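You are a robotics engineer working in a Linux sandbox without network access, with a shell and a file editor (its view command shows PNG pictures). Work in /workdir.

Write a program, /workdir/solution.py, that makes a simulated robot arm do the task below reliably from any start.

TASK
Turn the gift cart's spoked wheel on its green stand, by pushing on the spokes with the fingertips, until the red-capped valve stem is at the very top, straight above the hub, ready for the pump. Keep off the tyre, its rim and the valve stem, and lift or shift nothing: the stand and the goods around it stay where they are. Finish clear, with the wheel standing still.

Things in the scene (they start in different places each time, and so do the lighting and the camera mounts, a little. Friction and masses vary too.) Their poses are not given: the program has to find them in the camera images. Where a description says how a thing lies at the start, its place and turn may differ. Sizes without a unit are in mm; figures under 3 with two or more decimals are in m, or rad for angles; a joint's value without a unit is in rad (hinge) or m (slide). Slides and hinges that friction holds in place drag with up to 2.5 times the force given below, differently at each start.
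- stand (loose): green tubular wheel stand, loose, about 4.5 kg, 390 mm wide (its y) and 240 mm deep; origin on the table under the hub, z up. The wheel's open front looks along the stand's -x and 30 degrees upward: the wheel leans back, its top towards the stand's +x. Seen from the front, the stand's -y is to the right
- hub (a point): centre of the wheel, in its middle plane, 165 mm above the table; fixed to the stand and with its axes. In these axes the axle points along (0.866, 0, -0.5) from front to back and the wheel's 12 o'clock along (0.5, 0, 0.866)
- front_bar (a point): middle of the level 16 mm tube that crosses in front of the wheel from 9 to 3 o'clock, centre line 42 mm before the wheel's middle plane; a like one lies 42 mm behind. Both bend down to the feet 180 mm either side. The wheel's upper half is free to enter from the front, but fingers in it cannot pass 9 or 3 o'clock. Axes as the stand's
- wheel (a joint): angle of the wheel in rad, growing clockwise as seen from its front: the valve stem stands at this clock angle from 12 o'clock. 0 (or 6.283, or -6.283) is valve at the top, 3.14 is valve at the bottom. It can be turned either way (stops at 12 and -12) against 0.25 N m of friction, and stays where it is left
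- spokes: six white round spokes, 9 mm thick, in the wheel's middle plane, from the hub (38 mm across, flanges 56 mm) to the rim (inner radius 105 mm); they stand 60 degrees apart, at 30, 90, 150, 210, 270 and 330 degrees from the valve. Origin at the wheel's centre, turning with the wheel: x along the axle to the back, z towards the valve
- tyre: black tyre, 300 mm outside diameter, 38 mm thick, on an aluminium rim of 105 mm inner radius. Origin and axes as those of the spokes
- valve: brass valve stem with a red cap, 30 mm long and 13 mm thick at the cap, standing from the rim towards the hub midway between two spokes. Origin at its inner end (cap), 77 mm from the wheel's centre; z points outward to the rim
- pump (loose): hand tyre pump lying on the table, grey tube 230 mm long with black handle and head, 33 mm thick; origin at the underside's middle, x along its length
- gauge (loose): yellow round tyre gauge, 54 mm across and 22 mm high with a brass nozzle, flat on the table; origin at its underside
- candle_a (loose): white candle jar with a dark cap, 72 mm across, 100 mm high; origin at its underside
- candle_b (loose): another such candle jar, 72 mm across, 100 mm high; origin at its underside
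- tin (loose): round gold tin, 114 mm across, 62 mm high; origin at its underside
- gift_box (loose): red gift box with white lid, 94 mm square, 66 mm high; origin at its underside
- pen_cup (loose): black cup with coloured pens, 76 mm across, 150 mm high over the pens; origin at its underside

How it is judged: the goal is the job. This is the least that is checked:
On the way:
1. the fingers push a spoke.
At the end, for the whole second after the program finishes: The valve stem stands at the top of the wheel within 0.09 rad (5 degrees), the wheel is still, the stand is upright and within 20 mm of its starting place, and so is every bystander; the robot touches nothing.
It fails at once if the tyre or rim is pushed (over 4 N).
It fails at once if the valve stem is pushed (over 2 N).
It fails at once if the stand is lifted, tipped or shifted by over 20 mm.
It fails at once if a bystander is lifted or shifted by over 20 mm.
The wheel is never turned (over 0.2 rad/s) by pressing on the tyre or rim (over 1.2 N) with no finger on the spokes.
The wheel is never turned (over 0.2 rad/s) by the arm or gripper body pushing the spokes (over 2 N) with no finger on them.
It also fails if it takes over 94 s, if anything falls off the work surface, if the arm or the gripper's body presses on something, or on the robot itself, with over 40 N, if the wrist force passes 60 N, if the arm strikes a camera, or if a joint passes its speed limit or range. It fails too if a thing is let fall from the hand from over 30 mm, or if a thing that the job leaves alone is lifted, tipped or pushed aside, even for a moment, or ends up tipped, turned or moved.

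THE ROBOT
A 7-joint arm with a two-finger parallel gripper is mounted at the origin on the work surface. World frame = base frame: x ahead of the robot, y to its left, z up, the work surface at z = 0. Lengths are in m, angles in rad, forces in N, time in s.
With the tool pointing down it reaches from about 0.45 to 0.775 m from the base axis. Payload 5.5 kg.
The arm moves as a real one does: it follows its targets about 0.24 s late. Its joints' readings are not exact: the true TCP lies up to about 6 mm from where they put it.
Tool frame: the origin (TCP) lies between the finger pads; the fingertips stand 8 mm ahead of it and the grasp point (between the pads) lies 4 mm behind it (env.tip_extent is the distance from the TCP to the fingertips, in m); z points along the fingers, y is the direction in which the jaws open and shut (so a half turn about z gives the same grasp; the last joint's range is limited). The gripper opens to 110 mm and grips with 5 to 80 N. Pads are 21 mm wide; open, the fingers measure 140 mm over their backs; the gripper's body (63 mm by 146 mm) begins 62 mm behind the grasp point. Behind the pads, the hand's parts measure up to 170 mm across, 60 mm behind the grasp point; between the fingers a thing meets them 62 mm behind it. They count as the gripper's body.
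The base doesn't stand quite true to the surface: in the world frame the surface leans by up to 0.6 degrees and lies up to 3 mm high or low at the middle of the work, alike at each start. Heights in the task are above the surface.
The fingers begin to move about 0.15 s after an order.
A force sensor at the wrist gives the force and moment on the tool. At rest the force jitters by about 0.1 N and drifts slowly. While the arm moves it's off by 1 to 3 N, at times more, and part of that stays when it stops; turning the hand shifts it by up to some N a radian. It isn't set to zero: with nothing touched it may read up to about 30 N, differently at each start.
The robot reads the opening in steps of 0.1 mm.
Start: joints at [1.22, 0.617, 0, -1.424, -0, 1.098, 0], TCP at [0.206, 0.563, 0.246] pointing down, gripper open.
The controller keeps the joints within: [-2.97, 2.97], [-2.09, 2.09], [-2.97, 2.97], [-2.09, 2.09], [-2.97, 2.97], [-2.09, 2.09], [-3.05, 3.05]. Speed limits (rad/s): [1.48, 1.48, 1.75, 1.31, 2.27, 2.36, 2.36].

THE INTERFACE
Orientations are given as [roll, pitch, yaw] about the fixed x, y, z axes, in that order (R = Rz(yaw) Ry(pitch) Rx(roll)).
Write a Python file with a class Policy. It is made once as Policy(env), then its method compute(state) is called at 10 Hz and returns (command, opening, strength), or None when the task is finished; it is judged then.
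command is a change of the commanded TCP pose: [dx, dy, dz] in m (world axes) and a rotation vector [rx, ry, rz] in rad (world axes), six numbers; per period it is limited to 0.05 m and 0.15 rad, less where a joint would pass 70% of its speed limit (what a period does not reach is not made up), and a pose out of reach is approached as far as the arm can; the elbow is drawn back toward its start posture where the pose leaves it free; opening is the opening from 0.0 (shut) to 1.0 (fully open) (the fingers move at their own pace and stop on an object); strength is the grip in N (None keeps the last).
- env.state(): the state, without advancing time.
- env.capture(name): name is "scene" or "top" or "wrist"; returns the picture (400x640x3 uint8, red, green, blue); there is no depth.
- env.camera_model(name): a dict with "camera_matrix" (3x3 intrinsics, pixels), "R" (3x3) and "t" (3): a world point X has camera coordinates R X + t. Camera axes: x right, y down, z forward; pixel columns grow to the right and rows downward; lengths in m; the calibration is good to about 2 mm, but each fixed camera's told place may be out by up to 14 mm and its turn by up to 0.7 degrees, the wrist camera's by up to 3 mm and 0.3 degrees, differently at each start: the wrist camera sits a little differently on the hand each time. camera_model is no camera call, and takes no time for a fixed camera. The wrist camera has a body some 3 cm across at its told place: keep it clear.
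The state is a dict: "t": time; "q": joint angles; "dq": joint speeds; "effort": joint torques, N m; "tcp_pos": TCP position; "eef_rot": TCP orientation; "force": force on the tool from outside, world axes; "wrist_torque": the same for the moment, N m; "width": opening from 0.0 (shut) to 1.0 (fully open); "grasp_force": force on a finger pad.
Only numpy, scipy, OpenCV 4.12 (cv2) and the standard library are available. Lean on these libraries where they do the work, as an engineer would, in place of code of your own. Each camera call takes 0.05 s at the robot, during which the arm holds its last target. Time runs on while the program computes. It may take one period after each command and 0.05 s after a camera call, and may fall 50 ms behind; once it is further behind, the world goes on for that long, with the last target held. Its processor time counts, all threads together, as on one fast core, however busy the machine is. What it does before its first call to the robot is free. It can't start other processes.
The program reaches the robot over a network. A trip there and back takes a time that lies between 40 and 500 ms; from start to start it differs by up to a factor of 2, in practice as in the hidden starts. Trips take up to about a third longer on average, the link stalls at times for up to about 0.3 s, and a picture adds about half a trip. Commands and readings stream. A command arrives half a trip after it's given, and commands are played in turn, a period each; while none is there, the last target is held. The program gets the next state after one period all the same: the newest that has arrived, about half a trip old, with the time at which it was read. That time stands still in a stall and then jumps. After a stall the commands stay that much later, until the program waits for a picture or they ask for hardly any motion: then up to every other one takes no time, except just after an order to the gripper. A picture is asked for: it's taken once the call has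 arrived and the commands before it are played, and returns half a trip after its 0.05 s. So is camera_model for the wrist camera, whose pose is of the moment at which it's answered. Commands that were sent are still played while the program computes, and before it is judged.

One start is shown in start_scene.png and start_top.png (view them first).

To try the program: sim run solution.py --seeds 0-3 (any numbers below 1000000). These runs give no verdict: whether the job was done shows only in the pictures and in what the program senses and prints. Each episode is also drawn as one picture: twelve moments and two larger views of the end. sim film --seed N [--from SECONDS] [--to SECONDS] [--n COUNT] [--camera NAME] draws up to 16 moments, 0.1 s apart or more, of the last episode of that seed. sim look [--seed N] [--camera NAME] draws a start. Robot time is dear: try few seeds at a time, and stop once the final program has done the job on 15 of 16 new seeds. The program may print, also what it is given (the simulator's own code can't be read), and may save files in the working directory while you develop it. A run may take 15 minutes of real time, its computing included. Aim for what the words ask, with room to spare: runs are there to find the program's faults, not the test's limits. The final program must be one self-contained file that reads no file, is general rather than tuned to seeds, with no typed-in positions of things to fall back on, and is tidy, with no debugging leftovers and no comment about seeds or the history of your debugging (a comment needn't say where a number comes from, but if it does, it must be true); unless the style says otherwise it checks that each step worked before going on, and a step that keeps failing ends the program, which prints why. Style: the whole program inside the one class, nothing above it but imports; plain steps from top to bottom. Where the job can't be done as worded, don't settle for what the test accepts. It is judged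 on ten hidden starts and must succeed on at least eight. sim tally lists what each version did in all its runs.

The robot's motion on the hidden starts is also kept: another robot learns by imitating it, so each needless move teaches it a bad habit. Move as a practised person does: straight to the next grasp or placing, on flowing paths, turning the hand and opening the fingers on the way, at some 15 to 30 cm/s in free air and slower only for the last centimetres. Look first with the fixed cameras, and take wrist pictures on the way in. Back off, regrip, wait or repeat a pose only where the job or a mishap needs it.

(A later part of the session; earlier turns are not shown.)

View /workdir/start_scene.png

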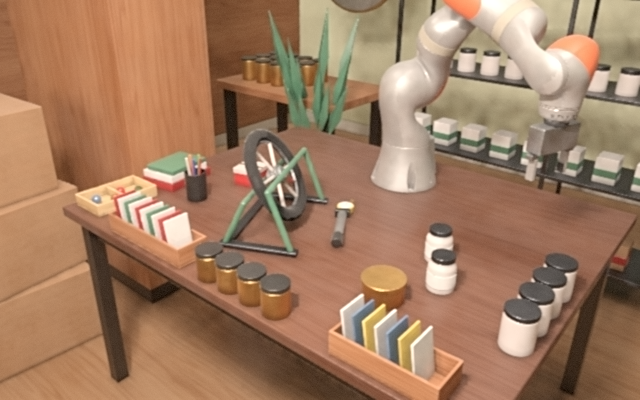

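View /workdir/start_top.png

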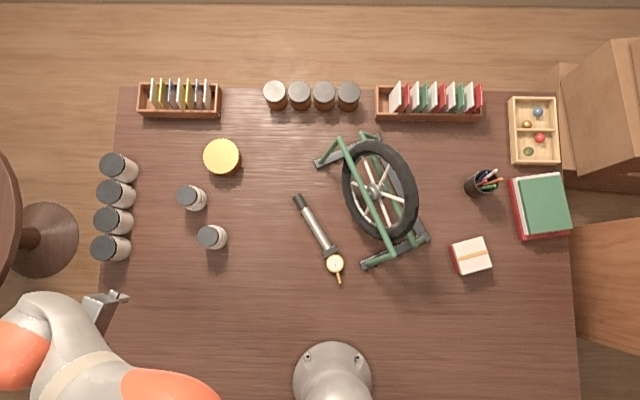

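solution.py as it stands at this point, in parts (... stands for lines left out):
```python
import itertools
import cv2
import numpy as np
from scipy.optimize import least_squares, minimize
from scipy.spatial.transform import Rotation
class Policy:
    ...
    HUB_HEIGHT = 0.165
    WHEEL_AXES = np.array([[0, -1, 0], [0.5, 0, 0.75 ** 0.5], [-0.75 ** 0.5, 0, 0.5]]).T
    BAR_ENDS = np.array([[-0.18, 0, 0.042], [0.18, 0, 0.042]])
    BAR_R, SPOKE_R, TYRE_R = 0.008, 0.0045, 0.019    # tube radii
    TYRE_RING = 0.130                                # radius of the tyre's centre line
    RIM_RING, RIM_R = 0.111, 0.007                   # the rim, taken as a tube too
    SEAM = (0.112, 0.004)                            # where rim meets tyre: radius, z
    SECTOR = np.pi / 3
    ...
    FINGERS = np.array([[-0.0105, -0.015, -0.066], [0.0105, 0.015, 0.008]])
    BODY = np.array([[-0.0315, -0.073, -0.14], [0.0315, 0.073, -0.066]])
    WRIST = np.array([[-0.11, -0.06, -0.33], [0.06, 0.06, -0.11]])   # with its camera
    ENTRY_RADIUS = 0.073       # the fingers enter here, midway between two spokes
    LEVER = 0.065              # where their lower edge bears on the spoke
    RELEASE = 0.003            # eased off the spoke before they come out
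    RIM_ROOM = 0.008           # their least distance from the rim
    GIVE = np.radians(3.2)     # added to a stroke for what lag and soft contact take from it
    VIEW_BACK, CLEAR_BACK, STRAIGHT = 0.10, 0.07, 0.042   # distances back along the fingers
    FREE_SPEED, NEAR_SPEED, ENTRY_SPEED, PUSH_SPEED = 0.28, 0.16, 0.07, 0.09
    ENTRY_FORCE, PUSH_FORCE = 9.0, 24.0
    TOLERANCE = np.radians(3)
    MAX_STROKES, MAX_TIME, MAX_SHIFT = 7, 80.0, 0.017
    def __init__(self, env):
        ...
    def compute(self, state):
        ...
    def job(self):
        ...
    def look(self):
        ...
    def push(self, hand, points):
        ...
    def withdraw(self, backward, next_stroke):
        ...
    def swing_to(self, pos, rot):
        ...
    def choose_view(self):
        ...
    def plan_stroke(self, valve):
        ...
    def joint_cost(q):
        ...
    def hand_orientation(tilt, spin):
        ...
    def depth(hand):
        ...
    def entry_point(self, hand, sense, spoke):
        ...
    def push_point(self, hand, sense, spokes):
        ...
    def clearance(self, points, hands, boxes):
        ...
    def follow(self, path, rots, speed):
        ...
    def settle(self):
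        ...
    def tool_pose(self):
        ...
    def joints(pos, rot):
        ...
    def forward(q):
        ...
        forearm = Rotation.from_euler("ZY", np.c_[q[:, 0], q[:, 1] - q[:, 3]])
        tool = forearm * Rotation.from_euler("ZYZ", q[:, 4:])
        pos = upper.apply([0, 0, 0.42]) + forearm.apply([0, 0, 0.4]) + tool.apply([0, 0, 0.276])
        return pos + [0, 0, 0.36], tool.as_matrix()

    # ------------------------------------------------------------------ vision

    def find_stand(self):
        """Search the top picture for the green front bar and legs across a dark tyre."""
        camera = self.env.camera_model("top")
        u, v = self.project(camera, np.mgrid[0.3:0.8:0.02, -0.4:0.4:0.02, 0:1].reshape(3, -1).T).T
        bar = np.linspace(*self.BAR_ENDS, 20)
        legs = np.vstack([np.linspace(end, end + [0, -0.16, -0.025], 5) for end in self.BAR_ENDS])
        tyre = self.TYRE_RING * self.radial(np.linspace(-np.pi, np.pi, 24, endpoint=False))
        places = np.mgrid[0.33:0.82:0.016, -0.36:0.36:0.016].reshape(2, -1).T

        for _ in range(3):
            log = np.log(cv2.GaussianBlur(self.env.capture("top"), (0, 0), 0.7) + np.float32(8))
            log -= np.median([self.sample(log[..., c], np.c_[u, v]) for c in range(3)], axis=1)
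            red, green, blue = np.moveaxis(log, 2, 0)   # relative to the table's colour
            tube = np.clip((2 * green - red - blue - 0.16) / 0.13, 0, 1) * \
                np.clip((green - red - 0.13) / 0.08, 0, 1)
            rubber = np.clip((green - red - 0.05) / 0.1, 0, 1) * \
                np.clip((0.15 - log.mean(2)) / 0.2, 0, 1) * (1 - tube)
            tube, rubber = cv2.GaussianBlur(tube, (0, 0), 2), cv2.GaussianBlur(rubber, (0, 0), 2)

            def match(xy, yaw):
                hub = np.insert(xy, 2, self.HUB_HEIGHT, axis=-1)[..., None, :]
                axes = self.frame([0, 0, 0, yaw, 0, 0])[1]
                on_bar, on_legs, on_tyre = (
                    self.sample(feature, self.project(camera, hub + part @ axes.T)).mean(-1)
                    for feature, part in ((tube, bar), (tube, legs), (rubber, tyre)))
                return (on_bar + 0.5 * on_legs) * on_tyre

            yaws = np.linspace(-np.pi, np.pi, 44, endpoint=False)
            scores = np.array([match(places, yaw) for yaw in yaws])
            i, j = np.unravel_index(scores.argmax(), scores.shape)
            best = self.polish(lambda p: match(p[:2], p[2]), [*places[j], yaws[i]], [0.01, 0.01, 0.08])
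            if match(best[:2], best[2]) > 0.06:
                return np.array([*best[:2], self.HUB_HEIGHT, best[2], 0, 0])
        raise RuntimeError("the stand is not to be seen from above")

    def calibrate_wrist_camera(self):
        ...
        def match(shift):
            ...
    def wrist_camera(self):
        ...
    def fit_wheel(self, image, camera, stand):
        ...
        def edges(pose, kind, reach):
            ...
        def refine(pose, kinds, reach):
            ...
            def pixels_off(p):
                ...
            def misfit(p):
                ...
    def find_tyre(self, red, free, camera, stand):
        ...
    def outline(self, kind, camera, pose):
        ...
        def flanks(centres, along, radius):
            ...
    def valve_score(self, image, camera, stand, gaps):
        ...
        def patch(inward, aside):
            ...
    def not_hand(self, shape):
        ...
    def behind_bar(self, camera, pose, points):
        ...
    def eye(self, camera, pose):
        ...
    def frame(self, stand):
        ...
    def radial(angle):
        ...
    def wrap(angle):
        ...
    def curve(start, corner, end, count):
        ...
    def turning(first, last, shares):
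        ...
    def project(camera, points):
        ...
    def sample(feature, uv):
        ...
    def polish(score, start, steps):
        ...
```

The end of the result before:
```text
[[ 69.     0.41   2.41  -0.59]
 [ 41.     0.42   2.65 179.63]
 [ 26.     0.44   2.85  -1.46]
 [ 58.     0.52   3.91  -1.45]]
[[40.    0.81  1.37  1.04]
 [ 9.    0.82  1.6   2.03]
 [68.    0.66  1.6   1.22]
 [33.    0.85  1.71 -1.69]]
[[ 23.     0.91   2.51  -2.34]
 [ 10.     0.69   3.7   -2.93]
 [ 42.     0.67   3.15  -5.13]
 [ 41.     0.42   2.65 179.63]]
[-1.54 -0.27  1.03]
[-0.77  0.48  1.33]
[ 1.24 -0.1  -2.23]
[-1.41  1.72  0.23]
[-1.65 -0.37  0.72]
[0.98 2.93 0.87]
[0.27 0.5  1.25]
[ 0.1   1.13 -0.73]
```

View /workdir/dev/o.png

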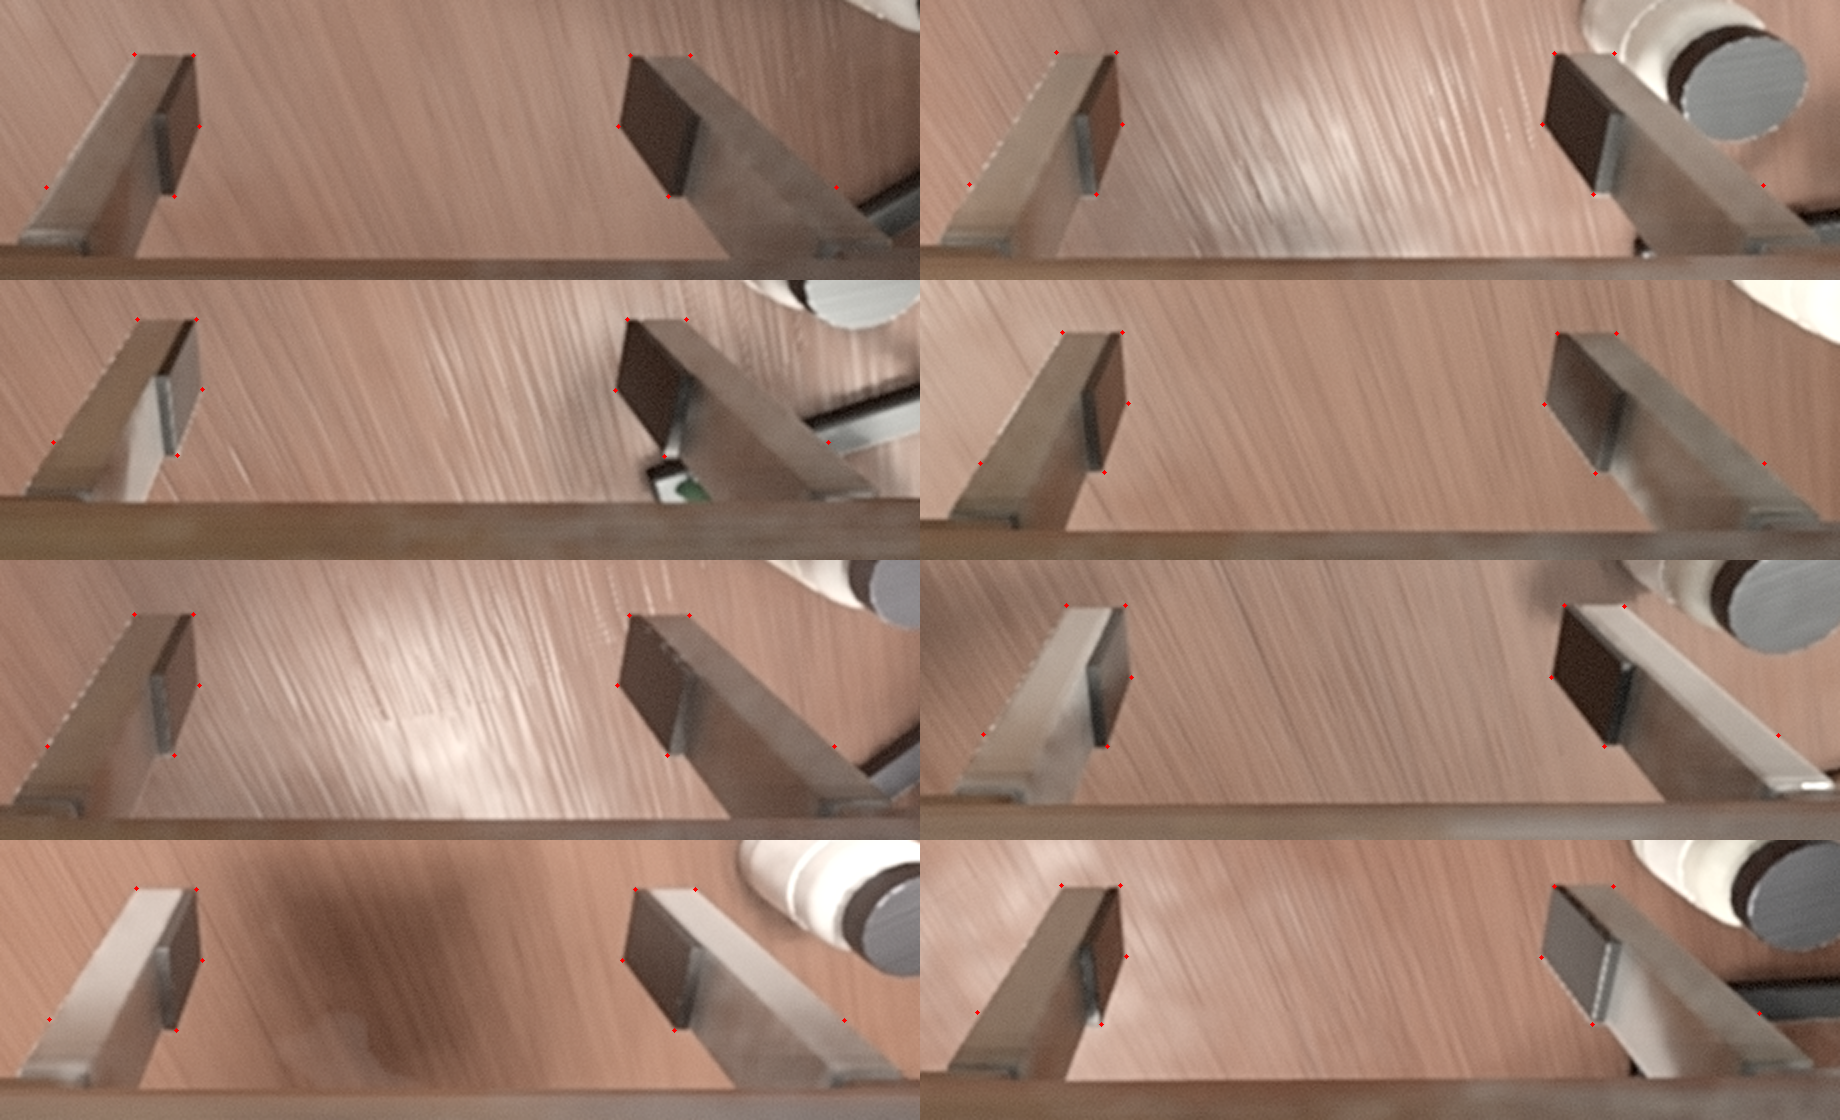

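```bash
cd /workdir; python3 - <<'E'
s=open('solution.py').read()
def between(a,b,new):
    global s
    i=s.index(a);j=s.index(b,i);s=s[:i]+new+s[j:]
between("            i, j = np.unravel_index","        raise RuntimeError(\"the stand is not",'''            peaks = []
            for i in scores.max(1).argsort()[-4:]:   # the back can look much like the front
                peak = self.polish(lambda p: match(p[:2], p[2]), [*places[scores[i].argmax()], yaws[i]],
                                   [0.01, 0.01, 0.08])
                peaks.append((match(peak[:2], peak[2]), *peak))
            score, x, y, yaw = max(peaks)
            if score > 0.15:
                return np.array([x, y, self.HUB_HEIGHT, yaw, 0, 0])
''')
s=s.replace("    def find_stand(self):\n        \"\"\"Search the top picture for the green front bar and legs across a dark tyre.\"\"\"\n        camera = self.env.camera_model(\"top\")\n        u, v = self.project(camera, np.mgrid[0.3:0.8:0.02, -0.4:0.4:0.02, 0:1].reshape(3, -1).T).T","    def find_stand(self):\n        \"\"\"Search the top picture for the green front bar and legs across a dark tyre.\"\"\"\n        camera = self.env.camera_model(\"top\")\n        table = self.project(camera, np.mgrid[0.3:0.8:0.02, -0.4:0.4:0.02, 0:1].reshape(3, -1).T)").replace("np.c_[u, v]","table")
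open('solution.py','w').write(s)
t=open('dev/t3.py').read().split('Z=[]')[0]
t=t.replace(t[t.index('exec('):t.index('d=pickle')],'''exec(open('solution.py').read().replace("            if score > 0.15","            self.sc=self.gr=score;i=np.where(np.cos(yaws-yaw)<0,scores.max(1),0).argmax();q=self.polish(lambda p: match(p[:2], p[2]), [*places[scores[i].argmax()], yaws[i]],[.01,.01,.08]);self.alt=match(q[:2],q[2])\\n            if score > 0.15"))\n''')
open('dev/t4.py','w').write(t)
E
OMP_NUM_THREADS=1 python3 dev/t4.py; cat solution.py dev/tail.py > dev/try.py; sim run dev/try.py --seeds 200-205
```

```text
[[ 69.     0.41   2.59  -0.66]
 [ 41.     0.42   2.55 179.63]
 [ 26.     0.44   2.6   -1.53]
 [ 58.     0.52   3.79  -1.45]]
[[40.    0.81  1.58  1.04]
 [ 9.    0.82  1.76  2.03]
 [68.    0.66  1.79  1.26]
 [70.    0.59  1.84  0.03]]
[[ 23.     0.91   2.49  -2.34]
 [ 10.     0.69   3.82  -2.9 ]
 [ 42.     0.67   3.33  -5.13]
 [ 41.     0.42   2.55 179.63]]
seed 200: ran (15.62 s, 0.44 s of it while the program computed)
  peaks (forces smoothed over 0.04 s; joint_speed as a share of its limit): {'wrist_N': 11.65, 'joint_speed': 0.31}
  printed:
    coarse [0.605 0.004 0.165 0.252] file r_604_14
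    mount [ 0.3 -0.5 -0.8]
    t 4.9 fit [618.1  12.4 164.9] [15.1 -0.1 -0. ] 12.0 [ 0.   0.  -0.   0.9  0.   0. ] lost 0.2 mm 0.0 deg
    push valve -168.0 tilt 30 spin -10 -51 -> 34
    t 9.8 fit [617.8  11.8 165.5] [14.9 -0.1 -0. ] 19.9 [0. 0. 0. 0. 0. 0.] lost 0.2 mm 0.0 deg
    push valve -100.1 tilt 30 spin -10 -43 -> 78
    t 14.2 fit [616.8  11.7 165.1] [14.6 -0.1 -0.2] 58.5 [0.  0.  0.  0.  0.  0.6] lost 0.3 mm 0.0 deg
    Done: the valve is -1.5 deg from the top.
    q4min -113 q6 20..63 |q7| 152 |q3| 26
seed 201: ran (14.37 s, 0.36 s of it while the program computed)
  peaks (forces smoothed over 0.04 s; joint_speed as a share of its limit): {'wrist_N': 11.56, 'joint_speed': 0.36}
  printed:
    coarse [0.48  0.053 0.165 2.67 ] file r_480_153
    mount [-0.5 -0.4 -0.3]
    t 4.1 fit [483.8  43.3 164.6] [152.8   0.1  -0. ] 29.2 [0. 0. 0. 1. 0. 0.] lost 0.2 mm 0.0 deg
    push valve -150.8 tilt 27 spin -10 -33 -> 34
    t 8.6 fit [484.7  45.2 164.3] [152.7   0.1  -0.1] 18.9 [0. 0. 0. 0. 0. 0.] lost 0.3 mm 0.0 deg
    push valve -101.1 tilt 27 spin -10 -44 -> 77
    t 13.0 fit [485.8  47.4 165.2] [152.7   0.1  -0.1] 0.3 [1. 0. 0. 0. 0. 0.] lost 0.3 mm 0.0 deg
    Done: the valve is 0.3 deg from the top.
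    q4min -89 q6 63..101 |q7| 38 |q3| 13
seed 202: ran (14.17 s, 0.42 s of it while the program computed)
  peaks (forces smoothed over 0.04 s; joint_speed as a share of its limit): {'wrist_N': 8.89, 'joint_speed': 0.33}
  printed:
    coarse [ 0.605 -0.001  0.165 -0.902] file r_604_-51
    mount [-2.3 -1.1 -0.4]
    t 4.0 fit [606.    2.7 165.2] [-52.   -0.1   0. ] 28.3 [0.2 0.  1.  0.  0.  0. ] lost 0.3 mm 0.0 deg
    push valve 148.3 tilt 27 spin 10 30 -> -34
    t 8.4 fit [605.5   2.9 165.2] [-51.9  -0.1   0. ] 39.2 [0. 0. 0. 0. 0. 0.] lost 0.3 mm 0.0 deg
    push valve 99.2 tilt 27 spin 10 42 -> -77
    t 12.8 fit [605.1   2.4 165. ] [-51.8  -0.1   0.2] -0.5 [0.9 0.  0.  0.  0.  0. ] lost 0.2 mm 0.0 deg
    Done: the valve is -0.5 deg from the top.
    q4min -102 q6 39..63 |q7| 105 |q3| 19
seed 203: ran (14.77 s, 0.55 s of it while the program computed)
  peaks (forces smoothed over 0.04 s; joint_speed as a share of its limit): {'wrist_N': 17.44, 'joint_speed': 0.3}
  printed:
    coarse [0.544 0.018 0.165 0.678] file r_544_38
    mount [-1.5  0.5 -3.1]
    t 4.7 fit [553.4  -1.4 164.3] [38.8 -0.1 -0.1] 39.5 [0.  0.  0.  0.9 0.  0. ] lost 0.3 mm 0.0 deg
    push valve -140.5 tilt 30 spin -10 -23 -> 34
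    t 8.9 fit [556.4  -5.5 164.9] [38.7 -0.3 -0.1] 17.0 [0. 0. 0. 0. 0. 0.] lost 0.3 mm 0.0 deg
    push valve -103.0 tilt 30 spin -10 -46 -> 78
    t 13.3 fit [560.8 -11.4 164.5] [38.6 -0.1 -0.1] -0.7 [0.5 0.  0.  0.  0.  0. ] lost 0.3 mm 0.0 deg
    Done: the valve is -0.7 deg from the top.
    q4min -113 q6 33..65 |q7| 109 |q3| 25
seed 204: ran (11.03 s, 0.4 s of it while the program computed)
  peaks (forces smoothed over 0.04 s; joint_speed as a share of its limit): {'wrist_N': 13.77, 'joint_speed': 0.36}
  printed:
    coarse [0.594 0.044 0.165 1.938] file r_593_111
    mount [-0.2 -0.5  0. ]
    t 4.6 fit [587.4  53.8 164.6] [112.2   0.   -0.1] 52.5 [0.  0.5 0.  0.  0.  0. ] lost 0.2 mm 0.0 deg
    push valve 112.5 tilt 27 spin 10 55 -> -77
    t 9.6 fit [588.   53.1 165.3] [112.   -0.   -0.1] 0.2 [0.8 0.  0.  0.  0.  0. ] lost 0.3 mm 0.0 deg
    Done: the valve is 0.2 deg from the top.
    q4min -90 q6 63..97 |q7| 50 |q3| 12
seed 205: ran (15.17 s, 0.44 s of it while the program computed)
  peaks (forces smoothed over 0.04 s; joint_speed as a share of its limit): {'wrist_N': 14.5, 'joint_speed': 0.31}
  printed:
    coarse [ 0.587  0.059  0.165 -2.875] file r_586_-164
    mount [ 2.6 -1.4  1.5]
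    t 4.0 fit [587.4  52.6 165.3] [-164.3    0.    -0. ] 47.0 [0. 0. 1. 0. 0. 0.] lost 0.3 mm 0.0 deg
    push valve 167.0 tilt 30 spin -10 -77 -> 34
    t 9.3 fit [586.3  55.8 164.7] [-164.3    0.2    0. ] 17.4 [0. 0. 0. 0. 0. 0.] lost 0.3 mm 0.0 deg
    push valve -102.6 tilt 30 spin -10 -46 -> 78
    t 13.8 fit [585.7  58.9 165.7] [-164.2    0.1   -0.1] -0.6 [0.6 0.  0.  0.  0.  0. ] lost 0.3 mm 0.0 deg
    Done: the valve is -0.6 deg from the top.
    q4min -82 q6 63..111 |q7| 8 |q3| 12
seed 200 drawn, picture: /workdir/pics/film_15_200.png
seed 201 drawn, picture: /workdir/pics/film_15_201.png
seed 202 drawn, picture: /workdir/pics/film_15_202.png
seed 203 drawn, picture: /workdir/pics/film_15_203.png
seed 204 drawn, picture: /workdir/pics/film_15_204.png
seed 205 drawn, picture: /workdir/pics/film_15_205.png
6 run
```

```bash
cd /workdir; cat > dev/f.py <<'E'
import sys;sys.path[:0]=['.','dev']
import numpy as np,pickle
from solution import Policy
np.set_printoptions(suppress=True,precision=1,linewidth=200)
P=Policy(None)
for f in sys.argv[1:]:
    d=pickle.load(open(f'dev/{f}.pkl','rb'));hub,ax=P.frame(d['pics'][0][3][0]);print(f);last=[]
    for st,p,R in d['log']:
        a=(st['tcp_pos']-hub)@ax*1e3
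        if a[2]>2: last=(last+[st['force']])[-2:] if a[2]>8 else last;continue
        F=-(st['force']-np.mean(last,0));Fw=F@ax
        print(round(st['t'],1),a,'phi %.0f'%np.degrees(np.arctan2(a[0],a[1])),'onwheel',Fw,'H %.1f up %.1f'%(np.hypot(*F[:2]),F[2]),'tau %.2f'%((Fw[0]*a[1]-Fw[1]*a[0])/1e3))
E
python3 dev/f.py r_544_38 r_586_-164 r_480_153
```

```text
r_544_38
0.0 [-657.7  112.4  -31. ] phi -80 onwheel [nan nan nan] H nan up nan tau nan
0.7 [-657.7  112.4  -31. ] phi -80 onwheel [nan nan nan] H nan up nan tau nan
0.8 [-657.1  112.6  -31.1] phi -80 onwheel [nan nan nan] H nan up nan tau nan
0.9 [-654.4  113.7  -31.6] phi -80 onwheel [nan nan nan] H nan up nan tau nan
1.0 [-648.5  116.1  -32.8] phi -80 onwheel [nan nan nan] H nan up nan tau nan
1.1 [-638.9  120.   -34.7] phi -79 onwheel [nan nan nan] H nan up nan tau nan
1.2 [-625.4  125.3  -37.1] phi -79 onwheel [nan nan nan] H nan up nan tau nan
1.3 [-607.7  131.9  -39.9] phi -78 onwheel [nan nan nan] H nan up nan tau nan
1.4 [-586.6  139.5  -42.5] phi -77 onwheel [nan nan nan] H nan up nan tau nan
1.5 [-563.5  147.3  -44.7] phi -75 onwheel [nan nan nan] H nan up nan tau nan
1.6 [-539.3  154.9  -46.2] phi -74 onwheel [nan nan nan] H nan up nan tau nan
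1.7 [-514.8  162.1  -46.8] phi -73 onwheel [nan nan nan] H nan up nan tau nan
1.8 [-490.1  168.8  -46.6] phi -71 onwheel [nan nan nan] H nan up nan tau nan
1.9 [-465.4  175.   -45.6] phi -69 onwheel [nan nan nan] H nan up nan tau nan
2.0 [-440.8  180.5  -43.8] phi -68 onwheel [nan nan nan] H nan up nan tau nan
2.1 [-416.2  185.5  -41.3] phi -66 onwheel [nan nan nan] H nan up nan tau nan
2.2 [-391.8  189.8  -37.9] phi -64 onwheel [nan nan nan] H nan up nan tau nan
2.3 [-367.5  193.4  -33.8] phi -62 onwheel [nan nan nan] H nan up nan tau nan
2.4 [-343.4  196.4  -29. ] phi -60 onwheel [nan nan nan] H nan up nan tau nan
2.5 [-319.5  198.6  -23.5] phi -58 onwheel [nan nan nan] H nan up nan tau nan
2.6 [-295.8  200.1  -17.3] phi -56 onwheel [nan nan nan] H nan up nan tau nan
2.7 [-272.4  200.9  -10.4] phi -54 onwheel [nan nan nan] H nan up nan tau nan
2.8 [-249.3  200.8   -2.9] phi -51 onwheel [nan nan nan] H nan up nan tau nan
6.0 [-25.1  68.6   0.2] phi -20 onwheel [ 1.7  0.9 -0. ] H 1.7 up 0.8 tau 0.14
6.1 [-23.5  67.4  -4. ] phi -19 onwheel [1.1 0.5 0.4] H 1.1 up 0.7 tau 0.09
6.2 [-19.2  68.5  -6.4] phi -16 onwheel [1.4 0.3 0. ] H 1.4 up 0.3 tau 0.10
6.3 [-12.9  70.4  -7.5] phi -10 onwheel [ 0.6  0.4 -0.3] H 0.7 up 0.2 tau 0.05
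6.4 [-6.1 71.5 -8.1] phi -5 onwheel [ 9.7  3.1 -2.4] H 10.4 up 1.5 tau 0.71
6.5 [ 1.2 70.9 -8.5] phi 1 onwheel [10.7 -0.3 -0.7] H 10.7 up -0.6 tau 0.76
6.6 [ 9.1 69.2 -8.6] phi 8 onwheel [ 9.9 -6.9 -2.8] H 9.9 up -7.3 tau 0.75
6.7 [16.9 66.  -8.7] phi 14 onwheel [ 8.9 -6.9 -0.8] H 9.3 up -6.3 tau 0.70
6.8 [23.6 62.1 -8.7] phi 21 onwheel [ 6.9 -8.  -0. ] H 8.0 up -6.9 tau 0.62
6.9 [28.5 58.7 -8.7] phi 26 onwheel [ 6.6 -8.2 -0.4] H 7.6 up -7.3 tau 0.62
7.0 [31.6 56.2 -8.7] phi 29 onwheel [ 5.8 -8.7  0.5] H 7.5 up -7.3 tau 0.60
7.1 [33.5 54.6 -8.6] phi 31 onwheel [ 5.5 -8.4  0.8] H 7.4 up -6.9 tau 0.59
7.2 [34.3 53.8 -8.7] phi 32 onwheel [ 6.  -7.9  4.7] H 10.0 up -4.5 tau 0.59
7.3 [34.5 53.6 -8.7] phi 33 onwheel [ 6.5 -7.6  6. ] H 11.1 up -3.6 tau 0.61
7.4 [34.5 53.9 -8. ] phi 33 onwheel [ 4.3 -1.   8.7] H 9.1 up 3.5 tau 0.27
7.5 [34.5 55.5 -5.3] phi 32 onwheel [3.5 0.1 6.3] H 6.5 up 3.2 tau 0.19
7.6 [34.9 59.1  0.2] phi 31 onwheel [1.4 0.8 2.8] H 2.5 up 2.1 tau 0.05
10.0 [-44.3  54.8   1.9] phi -39 onwheel [ 0.6  0.2 -0.6] H 0.9 up -0.2 tau 0.04
10.1 [-43.5  53.6  -2.7] phi -39 onwheel [1.1 1.1 0.3] H 1.2 up 1.1 tau 0.11
10.2 [-40.   55.5  -5.4] phi -36 onwheel [0.  1.2 0. ] H 0.6 up 1.1 tau 0.05
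10.3 [-34.5  59.   -6.7] phi -30 onwheel [ 0.6  0.5 -0.7] H 1.0 up 0.1 tau 0.05
10.4 [-28.5  62.5  -7.4] phi -25 onwheel [ 9.2  7.4 -3.2] H 11.2 up 4.8 tau 0.79
10.5 [-21.   65.9  -7.7] phi -18 onwheel [ 9.3 10.1  3.8] H 9.4 up 10.6 tau 0.82
10.6 [-12.9  68.9  -7.8] phi -11 onwheel [8.5 8.9 1.1] H 9.1 up 8.3 tau 0.70
10.7 [-4.5 70.9 -7.9] phi -4 onwheel [9.9 6.4 1. ] H 10.1 up 6.0 tau 0.73
10.8 [ 4. 71. -8.] phi 3 onwheel [10.8  5.2  2. ] H 10.8 up 5.5 tau 0.74
10.9 [12.4 69.7 -8. ] phi 10 onwheel [11.5 -6.4 -3.3] H 11.5 up -7.2 tau 0.88
11.0 [20.8 67.  -8.1] phi 17 onwheel [  7.5 -13.8  -1.2] H 9.5 up -12.5 tau 0.79
11.1 [28.4 62.6 -8.1] phi 24 onwheel [  7.6 -13.4  -1.8] H 9.1 up -12.5 tau 0.85
11.2 [35.5 57.3 -8.1] phi 32 onwheel [  3.3 -15.6  -0.4] H 8.1 up -13.7 tau 0.74
11.3 [41.8 51.  -8.1] phi 39 onwheel [  2.2 -15.9   4.6] H 12.1 up -11.5 tau 0.78
11.4 [47.  43.7 -8.2] phi 47 onwheel [ -1.4 -15.7   4.6] H 11.9 up -11.4 tau 0.68
11.5 [51.3 35.9 -8.1] phi 55 onwheel [ -5.2 -15.7   3.9] H 12.4 up -11.7 tau 0.62
11.6 [53.7 27.8 -8.1] phi 63 onwheel [ -0.5 -12.5   1.3] H 7.3 up -10.2 tau 0.66
11.7 [55.4 21.6 -8. ] phi 69 onwheel [ -1.5 -10.8   1.7] H 7.0 up -8.5 tau 0.57
11.8 [56.3 17.4 -8. ] phi 73 onwheel [ -1.6 -10.6   1.7] H 6.9 up -8.3 tau 0.57
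11.9 [56.7 14.8 -8. ] phi 75 onwheel [ -1.4 -10.9   2. ] H 7.3 up -8.4 tau 0.60
12.0 [56.9 13.6 -8. ] phi 77 onwheel [ -1.2 -11.1   1.8] H 7.1 up -8.7 tau 0.61
12.1 [56.9 13.1 -7.9] phi 77 onwheel [ -1.4 -10.9   3. ] H 8.2 up -7.9 tau 0.60
12.2 [56.9 13.5 -7.3] phi 77 onwheel [-1.7 -5.   9. ] H 10.4 up 0.2 tau 0.26
12.3 [56.9 14.9 -4.9] phi 75 onwheel [ 0.7 -0.4  4.9] H 4.5 up 2.1 tau 0.03
12.4 [57.4 18.2  0.4] phi 72 onwheel [1.3 0.1 0.2] H 1.3 up 0.2 tau 0.02
r_586_-164
0.0 [ 594.9  183.9 -158.4] phi 73 onwheel [nan nan nan] H nan up nan tau nan
0.5 [ 594.9  183.9 -158.4] phi 73 onwheel [nan nan nan] H nan up nan tau nan
0.6 [ 594.5  183.6 -157.9] phi 73 onwheel [nan nan nan] H nan up nan tau nan
0.7 [ 592.9  182.4 -155.7] phi 73 onwheel [nan nan nan] H nan up nan tau nan
0.8 [ 589.6  179.8 -150.8] phi 73 onwheel [nan nan nan] H nan up nan tau nan
0.9 [ 584.   175.5 -143. ] phi 73 onwheel [nan nan nan] H nan up nan tau nan
1.0 [ 575.8  169.5 -132.1] phi 74 onwheel [nan nan nan] H nan up nan tau nan
1.1 [ 564.7  162.  -118.3] phi 74 onwheel [nan nan nan] H nan up nan tau nan
1.2 [ 550.6  153.3 -102.1] phi 74 onwheel [nan nan nan] H nan up nan tau nan
1.3 [534.4 144.2 -85. ] phi 75 onwheel [nan nan nan] H nan up nan tau nan
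1.4 [516.6 135.1 -67.9] phi 75 onwheel [nan nan nan] H nan up nan tau nan
1.5 [497.5 126.4 -51.2] phi 76 onwheel [nan nan nan] H nan up nan tau nan
1.6 [477.4 118.2 -35.2] phi 76 onwheel [nan nan nan] H nan up nan tau nan
1.7 [456.4 110.5 -20. ] phi 76 onwheel [nan nan nan] H nan up nan tau nan
1.8 [434.5 103.3  -5.6] phi 77 onwheel [nan nan nan] H nan up nan tau nan
5.7 [-69.9  21.3  -1.9] phi -73 onwheel [0.6 0.6 0.5] H 0.6 up 0.8 tau 0.05
5.8 [-69.4  23.3  -5.2] phi -71 onwheel [1.  0.4 0.5] H 1.1 up 0.6 tau 0.05
5.9 [-67.4  28.3  -6.9] phi -67 onwheel [ 0.8  0.2 -0.2] H 0.8 up 0.0 tau 0.03
6.0 [-63.9  34.2  -7.5] phi -62 onwheel [ 6.5 11.  -0.3] H 8.7 up 9.4 tau 0.93
6.1 [-59.   40.4  -7.8] phi -56 onwheel [ 2.9 10.8 -1.6] H 7.4 up 8.5 tau 0.76
6.2 [-53.1  46.5  -7.9] phi -49 onwheel [ 3.4  8.2 -3.1] H 7.5 up 5.6 tau 0.59
6.3 [-46.7  52.5  -8. ] phi -42 onwheel [ 5.4  8.3 -1. ] H 7.4 up 6.7 tau 0.67
6.4 [-39.6  57.6  -8. ] phi -34 onwheel [ 5.4  9.6 -0.4] H 7.5 up 8.1 tau 0.69
6.5 [-32.   62.2  -8.1] phi -27 onwheel [ 7.4 10.2  0.2] H 8.9 up 9.0 tau 0.79
6.6 [-24.1  66.   -8.1] phi -20 onwheel [ 6.8  8.8 -0. ] H 8.1 up 7.6 tau 0.66
6.7 [-15.8  69.1  -8.2] phi -13 onwheel [7.4 7.2 1.8] H 7.7 up 7.1 tau 0.63
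6.8 [-7.3 70.8 -8.2] phi -6 onwheel [9.9 7.5 2. ] H 10.1 up 7.5 tau 0.76
6.9 [ 1.1 70.5 -8.2] phi 1 onwheel [10.9  6.   1.9] H 10.9 up 6.2 tau 0.76
7.0 [ 9.4 68.6 -8.3] phi 8 onwheel [10.7 -1.6  1.3] H 10.9 up -0.8 tau 0.75
7.1 [17.3 65.4 -8.3] phi 15 onwheel [10.1 -5.9 -0.3] H 10.4 up -5.3 tau 0.76
7.2 [24.  61.6 -8.3] phi 21 onwheel [ 7.3 -6.6  0. ] H 8.0 up -5.7 tau 0.61
7.3 [28.7 58.4 -8.3] phi 26 onwheel [ 5.9 -6.5  0.5] H 7.0 up -5.4 tau 0.53
7.4 [31.8 56.  -8.4] phi 30 onwheel [ 6.1 -7.1  0.1] H 7.1 up -6.1 tau 0.57
7.5 [33.6 54.4 -8.4] phi 32 onwheel [ 6.5 -6.5 -0.1] H 7.2 up -5.7 tau 0.57
7.6 [34.4 53.7 -8.5] phi 33 onwheel [ 6.1 -6.6  3.7] H 8.9 up -3.9 tau 0.56
7.7 [34.8 53.4 -8.5] phi 33 onwheel [ 7.1 -6.   4.6] H 9.9 up -2.9 tau 0.59
7.8 [34.8 53.8 -8. ] phi 33 onwheel [ 6.9 -0.4 10.9] H 11.8 up 5.1 tau 0.38
7.9 [34.9 55.5 -5.5] phi 32 onwheel [ 4.2 -0.4  8.2] H 8.5 up 3.8 tau 0.25
8.0 [35.1 59.   0.1] phi 31 onwheel [ 2.  -0.5  2.8] H 3.4 up 1.0 tau 0.14
10.5 [-45.7  54.4   1.3] phi -40 onwheel [ 0.2 -0.2  0.5] H 0.6 up 0.0 tau -0.00
10.6 [-44.9  53.   -3.7] phi -40 onwheel [ 0.6  0.7 -0.1] H 0.7 up 0.6 tau 0.06
10.7 [-41.6  54.8  -6.4] phi -37 onwheel [0.3 0.1 0.3] H 0.4 up 0.2 tau 0.02
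10.8 [-36.2  58.2  -7.7] phi -32 onwheel [ 0.6 -0.8  0.1] H 0.8 up -0.6 tau 0.01
10.9 [-29.8  61.8  -8.1] phi -26 onwheel [ 7.9  7.2 -2.7] H 9.9 up 4.9 tau 0.70
11.0 [-22.1  65.2  -8.4] phi -19 onwheel [ 6.4  7.8 -1.6] H 8.3 up 6.0 tau 0.59
11.1 [-14.   68.2  -8.6] phi -12 onwheel [7.9 5.8 3.3] H 7.9 up 6.7 tau 0.62
11.2 [-5.6 70.2 -8.7] phi -5 onwheel [9.  6.1 0.7] H 9.4 up 5.6 tau 0.67
11.3 [ 2.8 70.2 -8.7] phi 2 onwheel [10.6  4.3  1.5] H 10.7 up 4.5 tau 0.73
11.4 [11.2 68.7 -8.9] phi 9 onwheel [10.4 -0.1  0.5] H 10.4 up 0.2 tau 0.71
11.5 [19.3 65.7 -8.9] phi 16 onwheel [ 7.1 -4.5 -0.5] H 7.3 up -4.1 tau 0.55
11.6 [26.8 61.4 -8.9] phi 24 onwheel [ 6.7 -8.7  0.8] H 8.4 up -7.2 tau 0.64
11.7 [33.7 56.  -8.9] phi 31 onwheel [  3.6 -11.7  -0.1] H 6.8 up -10.2 tau 0.60
11.8 [39.7 49.6 -9. ] phi 39 onwheel [  2.3 -12.    4.1] H 9.8 up -8.3 tau 0.59
11.9 [44.9 42.4 -9.1] phi 47 onwheel [ -1.1 -14.    3.6] H 10.1 up -10.3 tau 0.58
12.0 [49.1 34.5 -9.1] phi 55 onwheel [ 0.7 -9.   1. ] H 5.4 up -7.3 tau 0.46
12.1 [51.7 26.7 -9. ] phi 63 onwheel [  0.4 -11.2   2.4] H 7.7 up -8.5 tau 0.59
12.2 [53.4 20.5 -9.1] phi 69 onwheel [ -0.4 -10.    2.5] H 7.1 up -7.4 tau 0.52
12.3 [54.3 16.3 -9.1] phi 73 onwheel [  0.  -10.1   2.7] H 7.5 up -7.4 tau 0.55
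12.4 [54.7 13.8 -9.1] phi 76 onwheel [ 0.2 -9.6  2.3] H 6.8 up -7.2 tau 0.53
12.5 [54.9 12.4 -9.1] phi 77 onwheel [ 0.4 -9.6  2.3] H 6.8 up -7.2 tau 0.53
12.6 [55.  12.  -9.1] phi 78 onwheel [ 0.5 -9.7  3.1] H 7.5 up -6.8 tau 0.54
12.7 [55.1 12.4 -8.6] phi 77 onwheel [ 0.6 -5.1  7.7] H 9.3 up -0.5 tau 0.29
12.8 [55.3 14.  -6.4] phi 76 onwheel [-0.7 -0.9  7. ] H 6.5 up 2.7 tau 0.04
12.9 [55.9 17.4 -0.8] phi 73 onwheel [-0.6 -0.1  1.6] H 1.6 up 0.7 tau -0.01
r_480_153
0.0 [ 335.8  313.  -378.8] phi 47 onwheel [nan nan nan] H nan up nan tau nan
0.5 [ 335.8  313.  -378.8] phi 47 onwheel [nan nan nan] H nan up nan tau nan
0.6 [ 335.8  312.8 -378.2] phi 47 onwheel [nan nan nan] H nan up nan tau nan
0.7 [ 335.8  311.7 -375.3] phi 47 onwheel [nan nan nan] H nan up nan tau nan
0.8 [ 335.7  309.5 -369.3] phi 47 onwheel [nan nan nan] H nan up nan tau nan
0.9 [ 335.6  305.8 -359.4] phi 48 onwheel [nan nan nan] H nan up nan tau nan
1.0 [ 335.2  300.7 -345.5] phi 48 onwheel [nan nan nan] H nan up nan tau nan
1.1 [ 334.   294.  -327.5] phi 49 onwheel [nan nan nan] H nan up nan tau nan
1.2 [ 331.9  286.  -305.9] phi 49 onwheel [nan nan nan] H nan up nan tau nan
1.3 [ 328.5  277.4 -282.5] phi 50 onwheel [nan nan nan] H nan up nan tau nan
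1.4 [ 323.9  268.5 -258.2] phi 50 onwheel [nan nan nan] H nan up nan tau nan
1.5 [ 318.1  259.6 -233.8] phi 51 onwheel [nan nan nan] H nan up nan tau nan
1.6 [ 311.   250.8 -209.4] phi 51 onwheel [nan nan nan] H nan up nan tau nan
1.7 [ 302.8  242.1 -185.2] phi 51 onwheel [nan nan nan] H nan up nan tau nan
1.8 [ 293.5  233.5 -161.3] phi 51 onwheel [nan nan nan] H nan up nan tau nan
1.9 [ 282.9  225.1 -137.9] phi 51 onwheel [nan nan nan] H nan up nan tau nan
2.0 [ 271.3  216.8 -114.9] phi 51 onwheel [nan nan nan] H nan up nan tau nan
2.1 [258.5 208.7 -92.5] phi 51 onwheel [nan nan nan] H nan up nan tau nan
2.2 [244.7 200.8 -70.7] phi 51 onwheel [nan nan nan] H nan up nan tau nan
2.3 [229.7 192.9 -49.5] phi 50 onwheel [nan nan nan] H nan up nan tau nan
2.4 [213.8 185.2 -29.1] phi 49 onwheel [nan nan nan] H nan up nan tau nan
2.5 [196.8 177.6  -9.5] phi 48 onwheel [nan nan nan] H nan up nan tau nan
5.6 [-36.6  62.7  -1.4] phi -30 onwheel [1.1 1.  0.6] H 1.1 up 1.2 tau 0.10
5.7 [-33.7  63.6  -4.6] phi -28 onwheel [ 0.2  0.7 -0.1] H 0.5 up 0.6 tau 0.04
5.8 [-28.6  66.1  -6.2] phi -23 onwheel [0.4 0.1 0.7] H 0.7 up 0.4 tau 0.03
5.9 [-21.9  69.   -7. ] phi -18 onwheel [ 0.7  0.5 -0.1] H 0.8 up 0.4 tau 0.06
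6.0 [-14.6  71.   -7.2] phi -12 onwheel [ 6.8  4.9 -0.7] H 7.5 up 3.9 tau 0.56
6.1 [-6.6 72.1 -7.4] phi -5 onwheel [ 7.   4.7 -0.4] H 7.5 up 3.9 tau 0.53
6.2 [ 1.5 71.4 -7.4] phi 1 onwheel [8.8 4.4 0.9] H 9.0 up 4.2 tau 0.63
6.3 [ 9.5 69.5 -7.6] phi 8 onwheel [ 8.1 -2.7  0.1] H 8.2 up -2.3 tau 0.59
6.4 [17.4 66.2 -7.6] phi 15 onwheel [ 8.2 -4.9 -1.2] H 8.3 up -4.8 tau 0.63
6.5 [24.  62.3 -7.7] phi 21 onwheel [ 4.7 -5.1 -0.2] H 5.3 up -4.5 tau 0.42
6.6 [28.9 58.9 -7.7] phi 26 onwheel [ 4.7 -5.3 -0.1] H 5.3 up -4.6 tau 0.43
6.7 [32.  56.4 -7.7] phi 30 onwheel [ 4.8 -5.2 -0.7] H 5.2 up -4.9 tau 0.43
6.8 [33.8 54.8 -7.8] phi 32 onwheel [ 5.1 -4.6 -0.5] H 5.5 up -4.2 tau 0.44
6.9 [34.7 54.1 -7.9] phi 33 onwheel [ 4.8 -4.7  2.3] H 6.5 up -2.8 tau 0.42
7.0 [35.1 53.8 -7.9] phi 33 onwheel [ 5.7 -4.5  3.5] H 7.8 up -2.1 tau 0.47
7.1 [35.  54.3 -7.3] phi 33 onwheel [ 4.8 -0.5  7.4] H 8.2 up 3.3 tau 0.28
7.2 [35.1 55.9 -4.6] phi 32 onwheel [ 2.8 -0.5  5.5] H 5.7 up 2.3 tau 0.17
7.3 [35.3 59.1  1.2] phi 31 onwheel [0.6 0.6 1.8] H 1.4 up 1.4 tau 0.01
9.8 [-44.8  55.   -2.7] phi -39 onwheel [1.4 0.1 0.9] H 1.5 up 0.6 tau 0.08
9.9 [-41.6  57.1  -5.4] phi -36 onwheel [ 0.3  0.3 -0.1] H 0.3 up 0.2 tau 0.03
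10.0 [-36.2  60.5  -6.7] phi -31 onwheel [ 0.9 -0.1 -0.4] H 1.0 up -0.3 tau 0.05
10.1 [-29.8  64.   -7.3] phi -25 onwheel [ 5.6  7.9 -1.1] H 7.4 up 6.3 tau 0.59
10.2 [-22.3  67.4  -7.5] phi -18 onwheel [ 5.2  6.8 -0.8] H 6.6 up 5.5 tau 0.50
10.3 [-14.2  70.2  -7.6] phi -11 onwheel [6.5 5.3 0.3] H 6.9 up 4.8 tau 0.53
10.4 [-5.8 71.7 -7.6] phi -5 onwheel [7.6 4.2 0.2] H 7.9 up 3.7 tau 0.57
10.5 [ 2.5 71.3 -7.7] phi 2 onwheel [8.7 5.  1.2] H 8.8 up 4.9 tau 0.61
10.6 [10.8 69.4 -7.7] phi 9 onwheel [ 8.4 -1.1  0.4] H 8.5 up -0.8 tau 0.60
10.7 [18.8 66.2 -7.7] phi 16 onwheel [ 7.4 -5.4 -0.6] H 7.7 up -4.9 tau 0.59
10.8 [26.2 61.8 -7.8] phi 23 onwheel [ 5.1 -7.3 -0.6] H 6.0 up -6.7 tau 0.50
10.9 [33.  56.3 -7.8] phi 30 onwheel [ 3.1 -9.5 -0.1] H 5.6 up -8.3 tau 0.49
11.0 [38.9 49.9 -8. ] phi 38 onwheel [  2.1 -10.1   3.9] H 8.7 up -6.8 tau 0.50
11.1 [43.9 42.8 -8. ] phi 46 onwheel [  1.4 -11.5   3. ] H 8.5 up -8.4 tau 0.56
11.2 [48. 35. -8.] phi 54 onwheel [ 0.3 -7.3  1.1] H 4.6 up -5.7 tau 0.36
11.3 [50.6 27.2 -7.9] phi 62 onwheel [ 0.2 -8.4  1.2] H 5.3 up -6.6 tau 0.43
11.4 [52.2 21.  -8. ] phi 68 onwheel [-0.  -7.9  1.1] H 5.0 up -6.3 tau 0.41
11.5 [53.1 16.8 -8. ] phi 72 onwheel [-0.1 -7.4  0.7] H 4.4 up -6.0 tau 0.39
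11.6 [53.5 14.3 -8. ] phi 75 onwheel [ 1.1 -7.1  1.4] H 4.9 up -5.5 tau 0.40
11.7 [53.7 13.  -8. ] phi 76 onwheel [ 0.9 -7.4  0.9] H 4.6 up -6.0 tau 0.41
11.8 [53.7 12.5 -7.9] phi 77 onwheel [ 1.1 -7.2  1.8] H 5.3 up -5.3 tau 0.40
11.9 [53.8 12.9 -7.4] phi 76 onwheel [ 0.9 -3.6  6.5] H 7.5 up 0.2 tau 0.21
12.0 [54.1 14.5 -5. ] phi 75 onwheel [ 0.1 -0.6  4.1] H 3.8 up 1.5 tau 0.03
12.1 [54.6 17.6  0.6] phi 72 onwheel [-0.7  1.2  0.4] H 0.8 up 1.2 tau -0.08
numpy/_core/fromnumeric.py:3860: RuntimeWarning: Mean of empty slice.
  return _methods._mean(a, axis=axis, dtype=dtype,
numpy/_core/_methods.py:144: RuntimeWarning: invalid value encountered in scalar divide
  ret = ret.dtype.type(ret / rcount)
```

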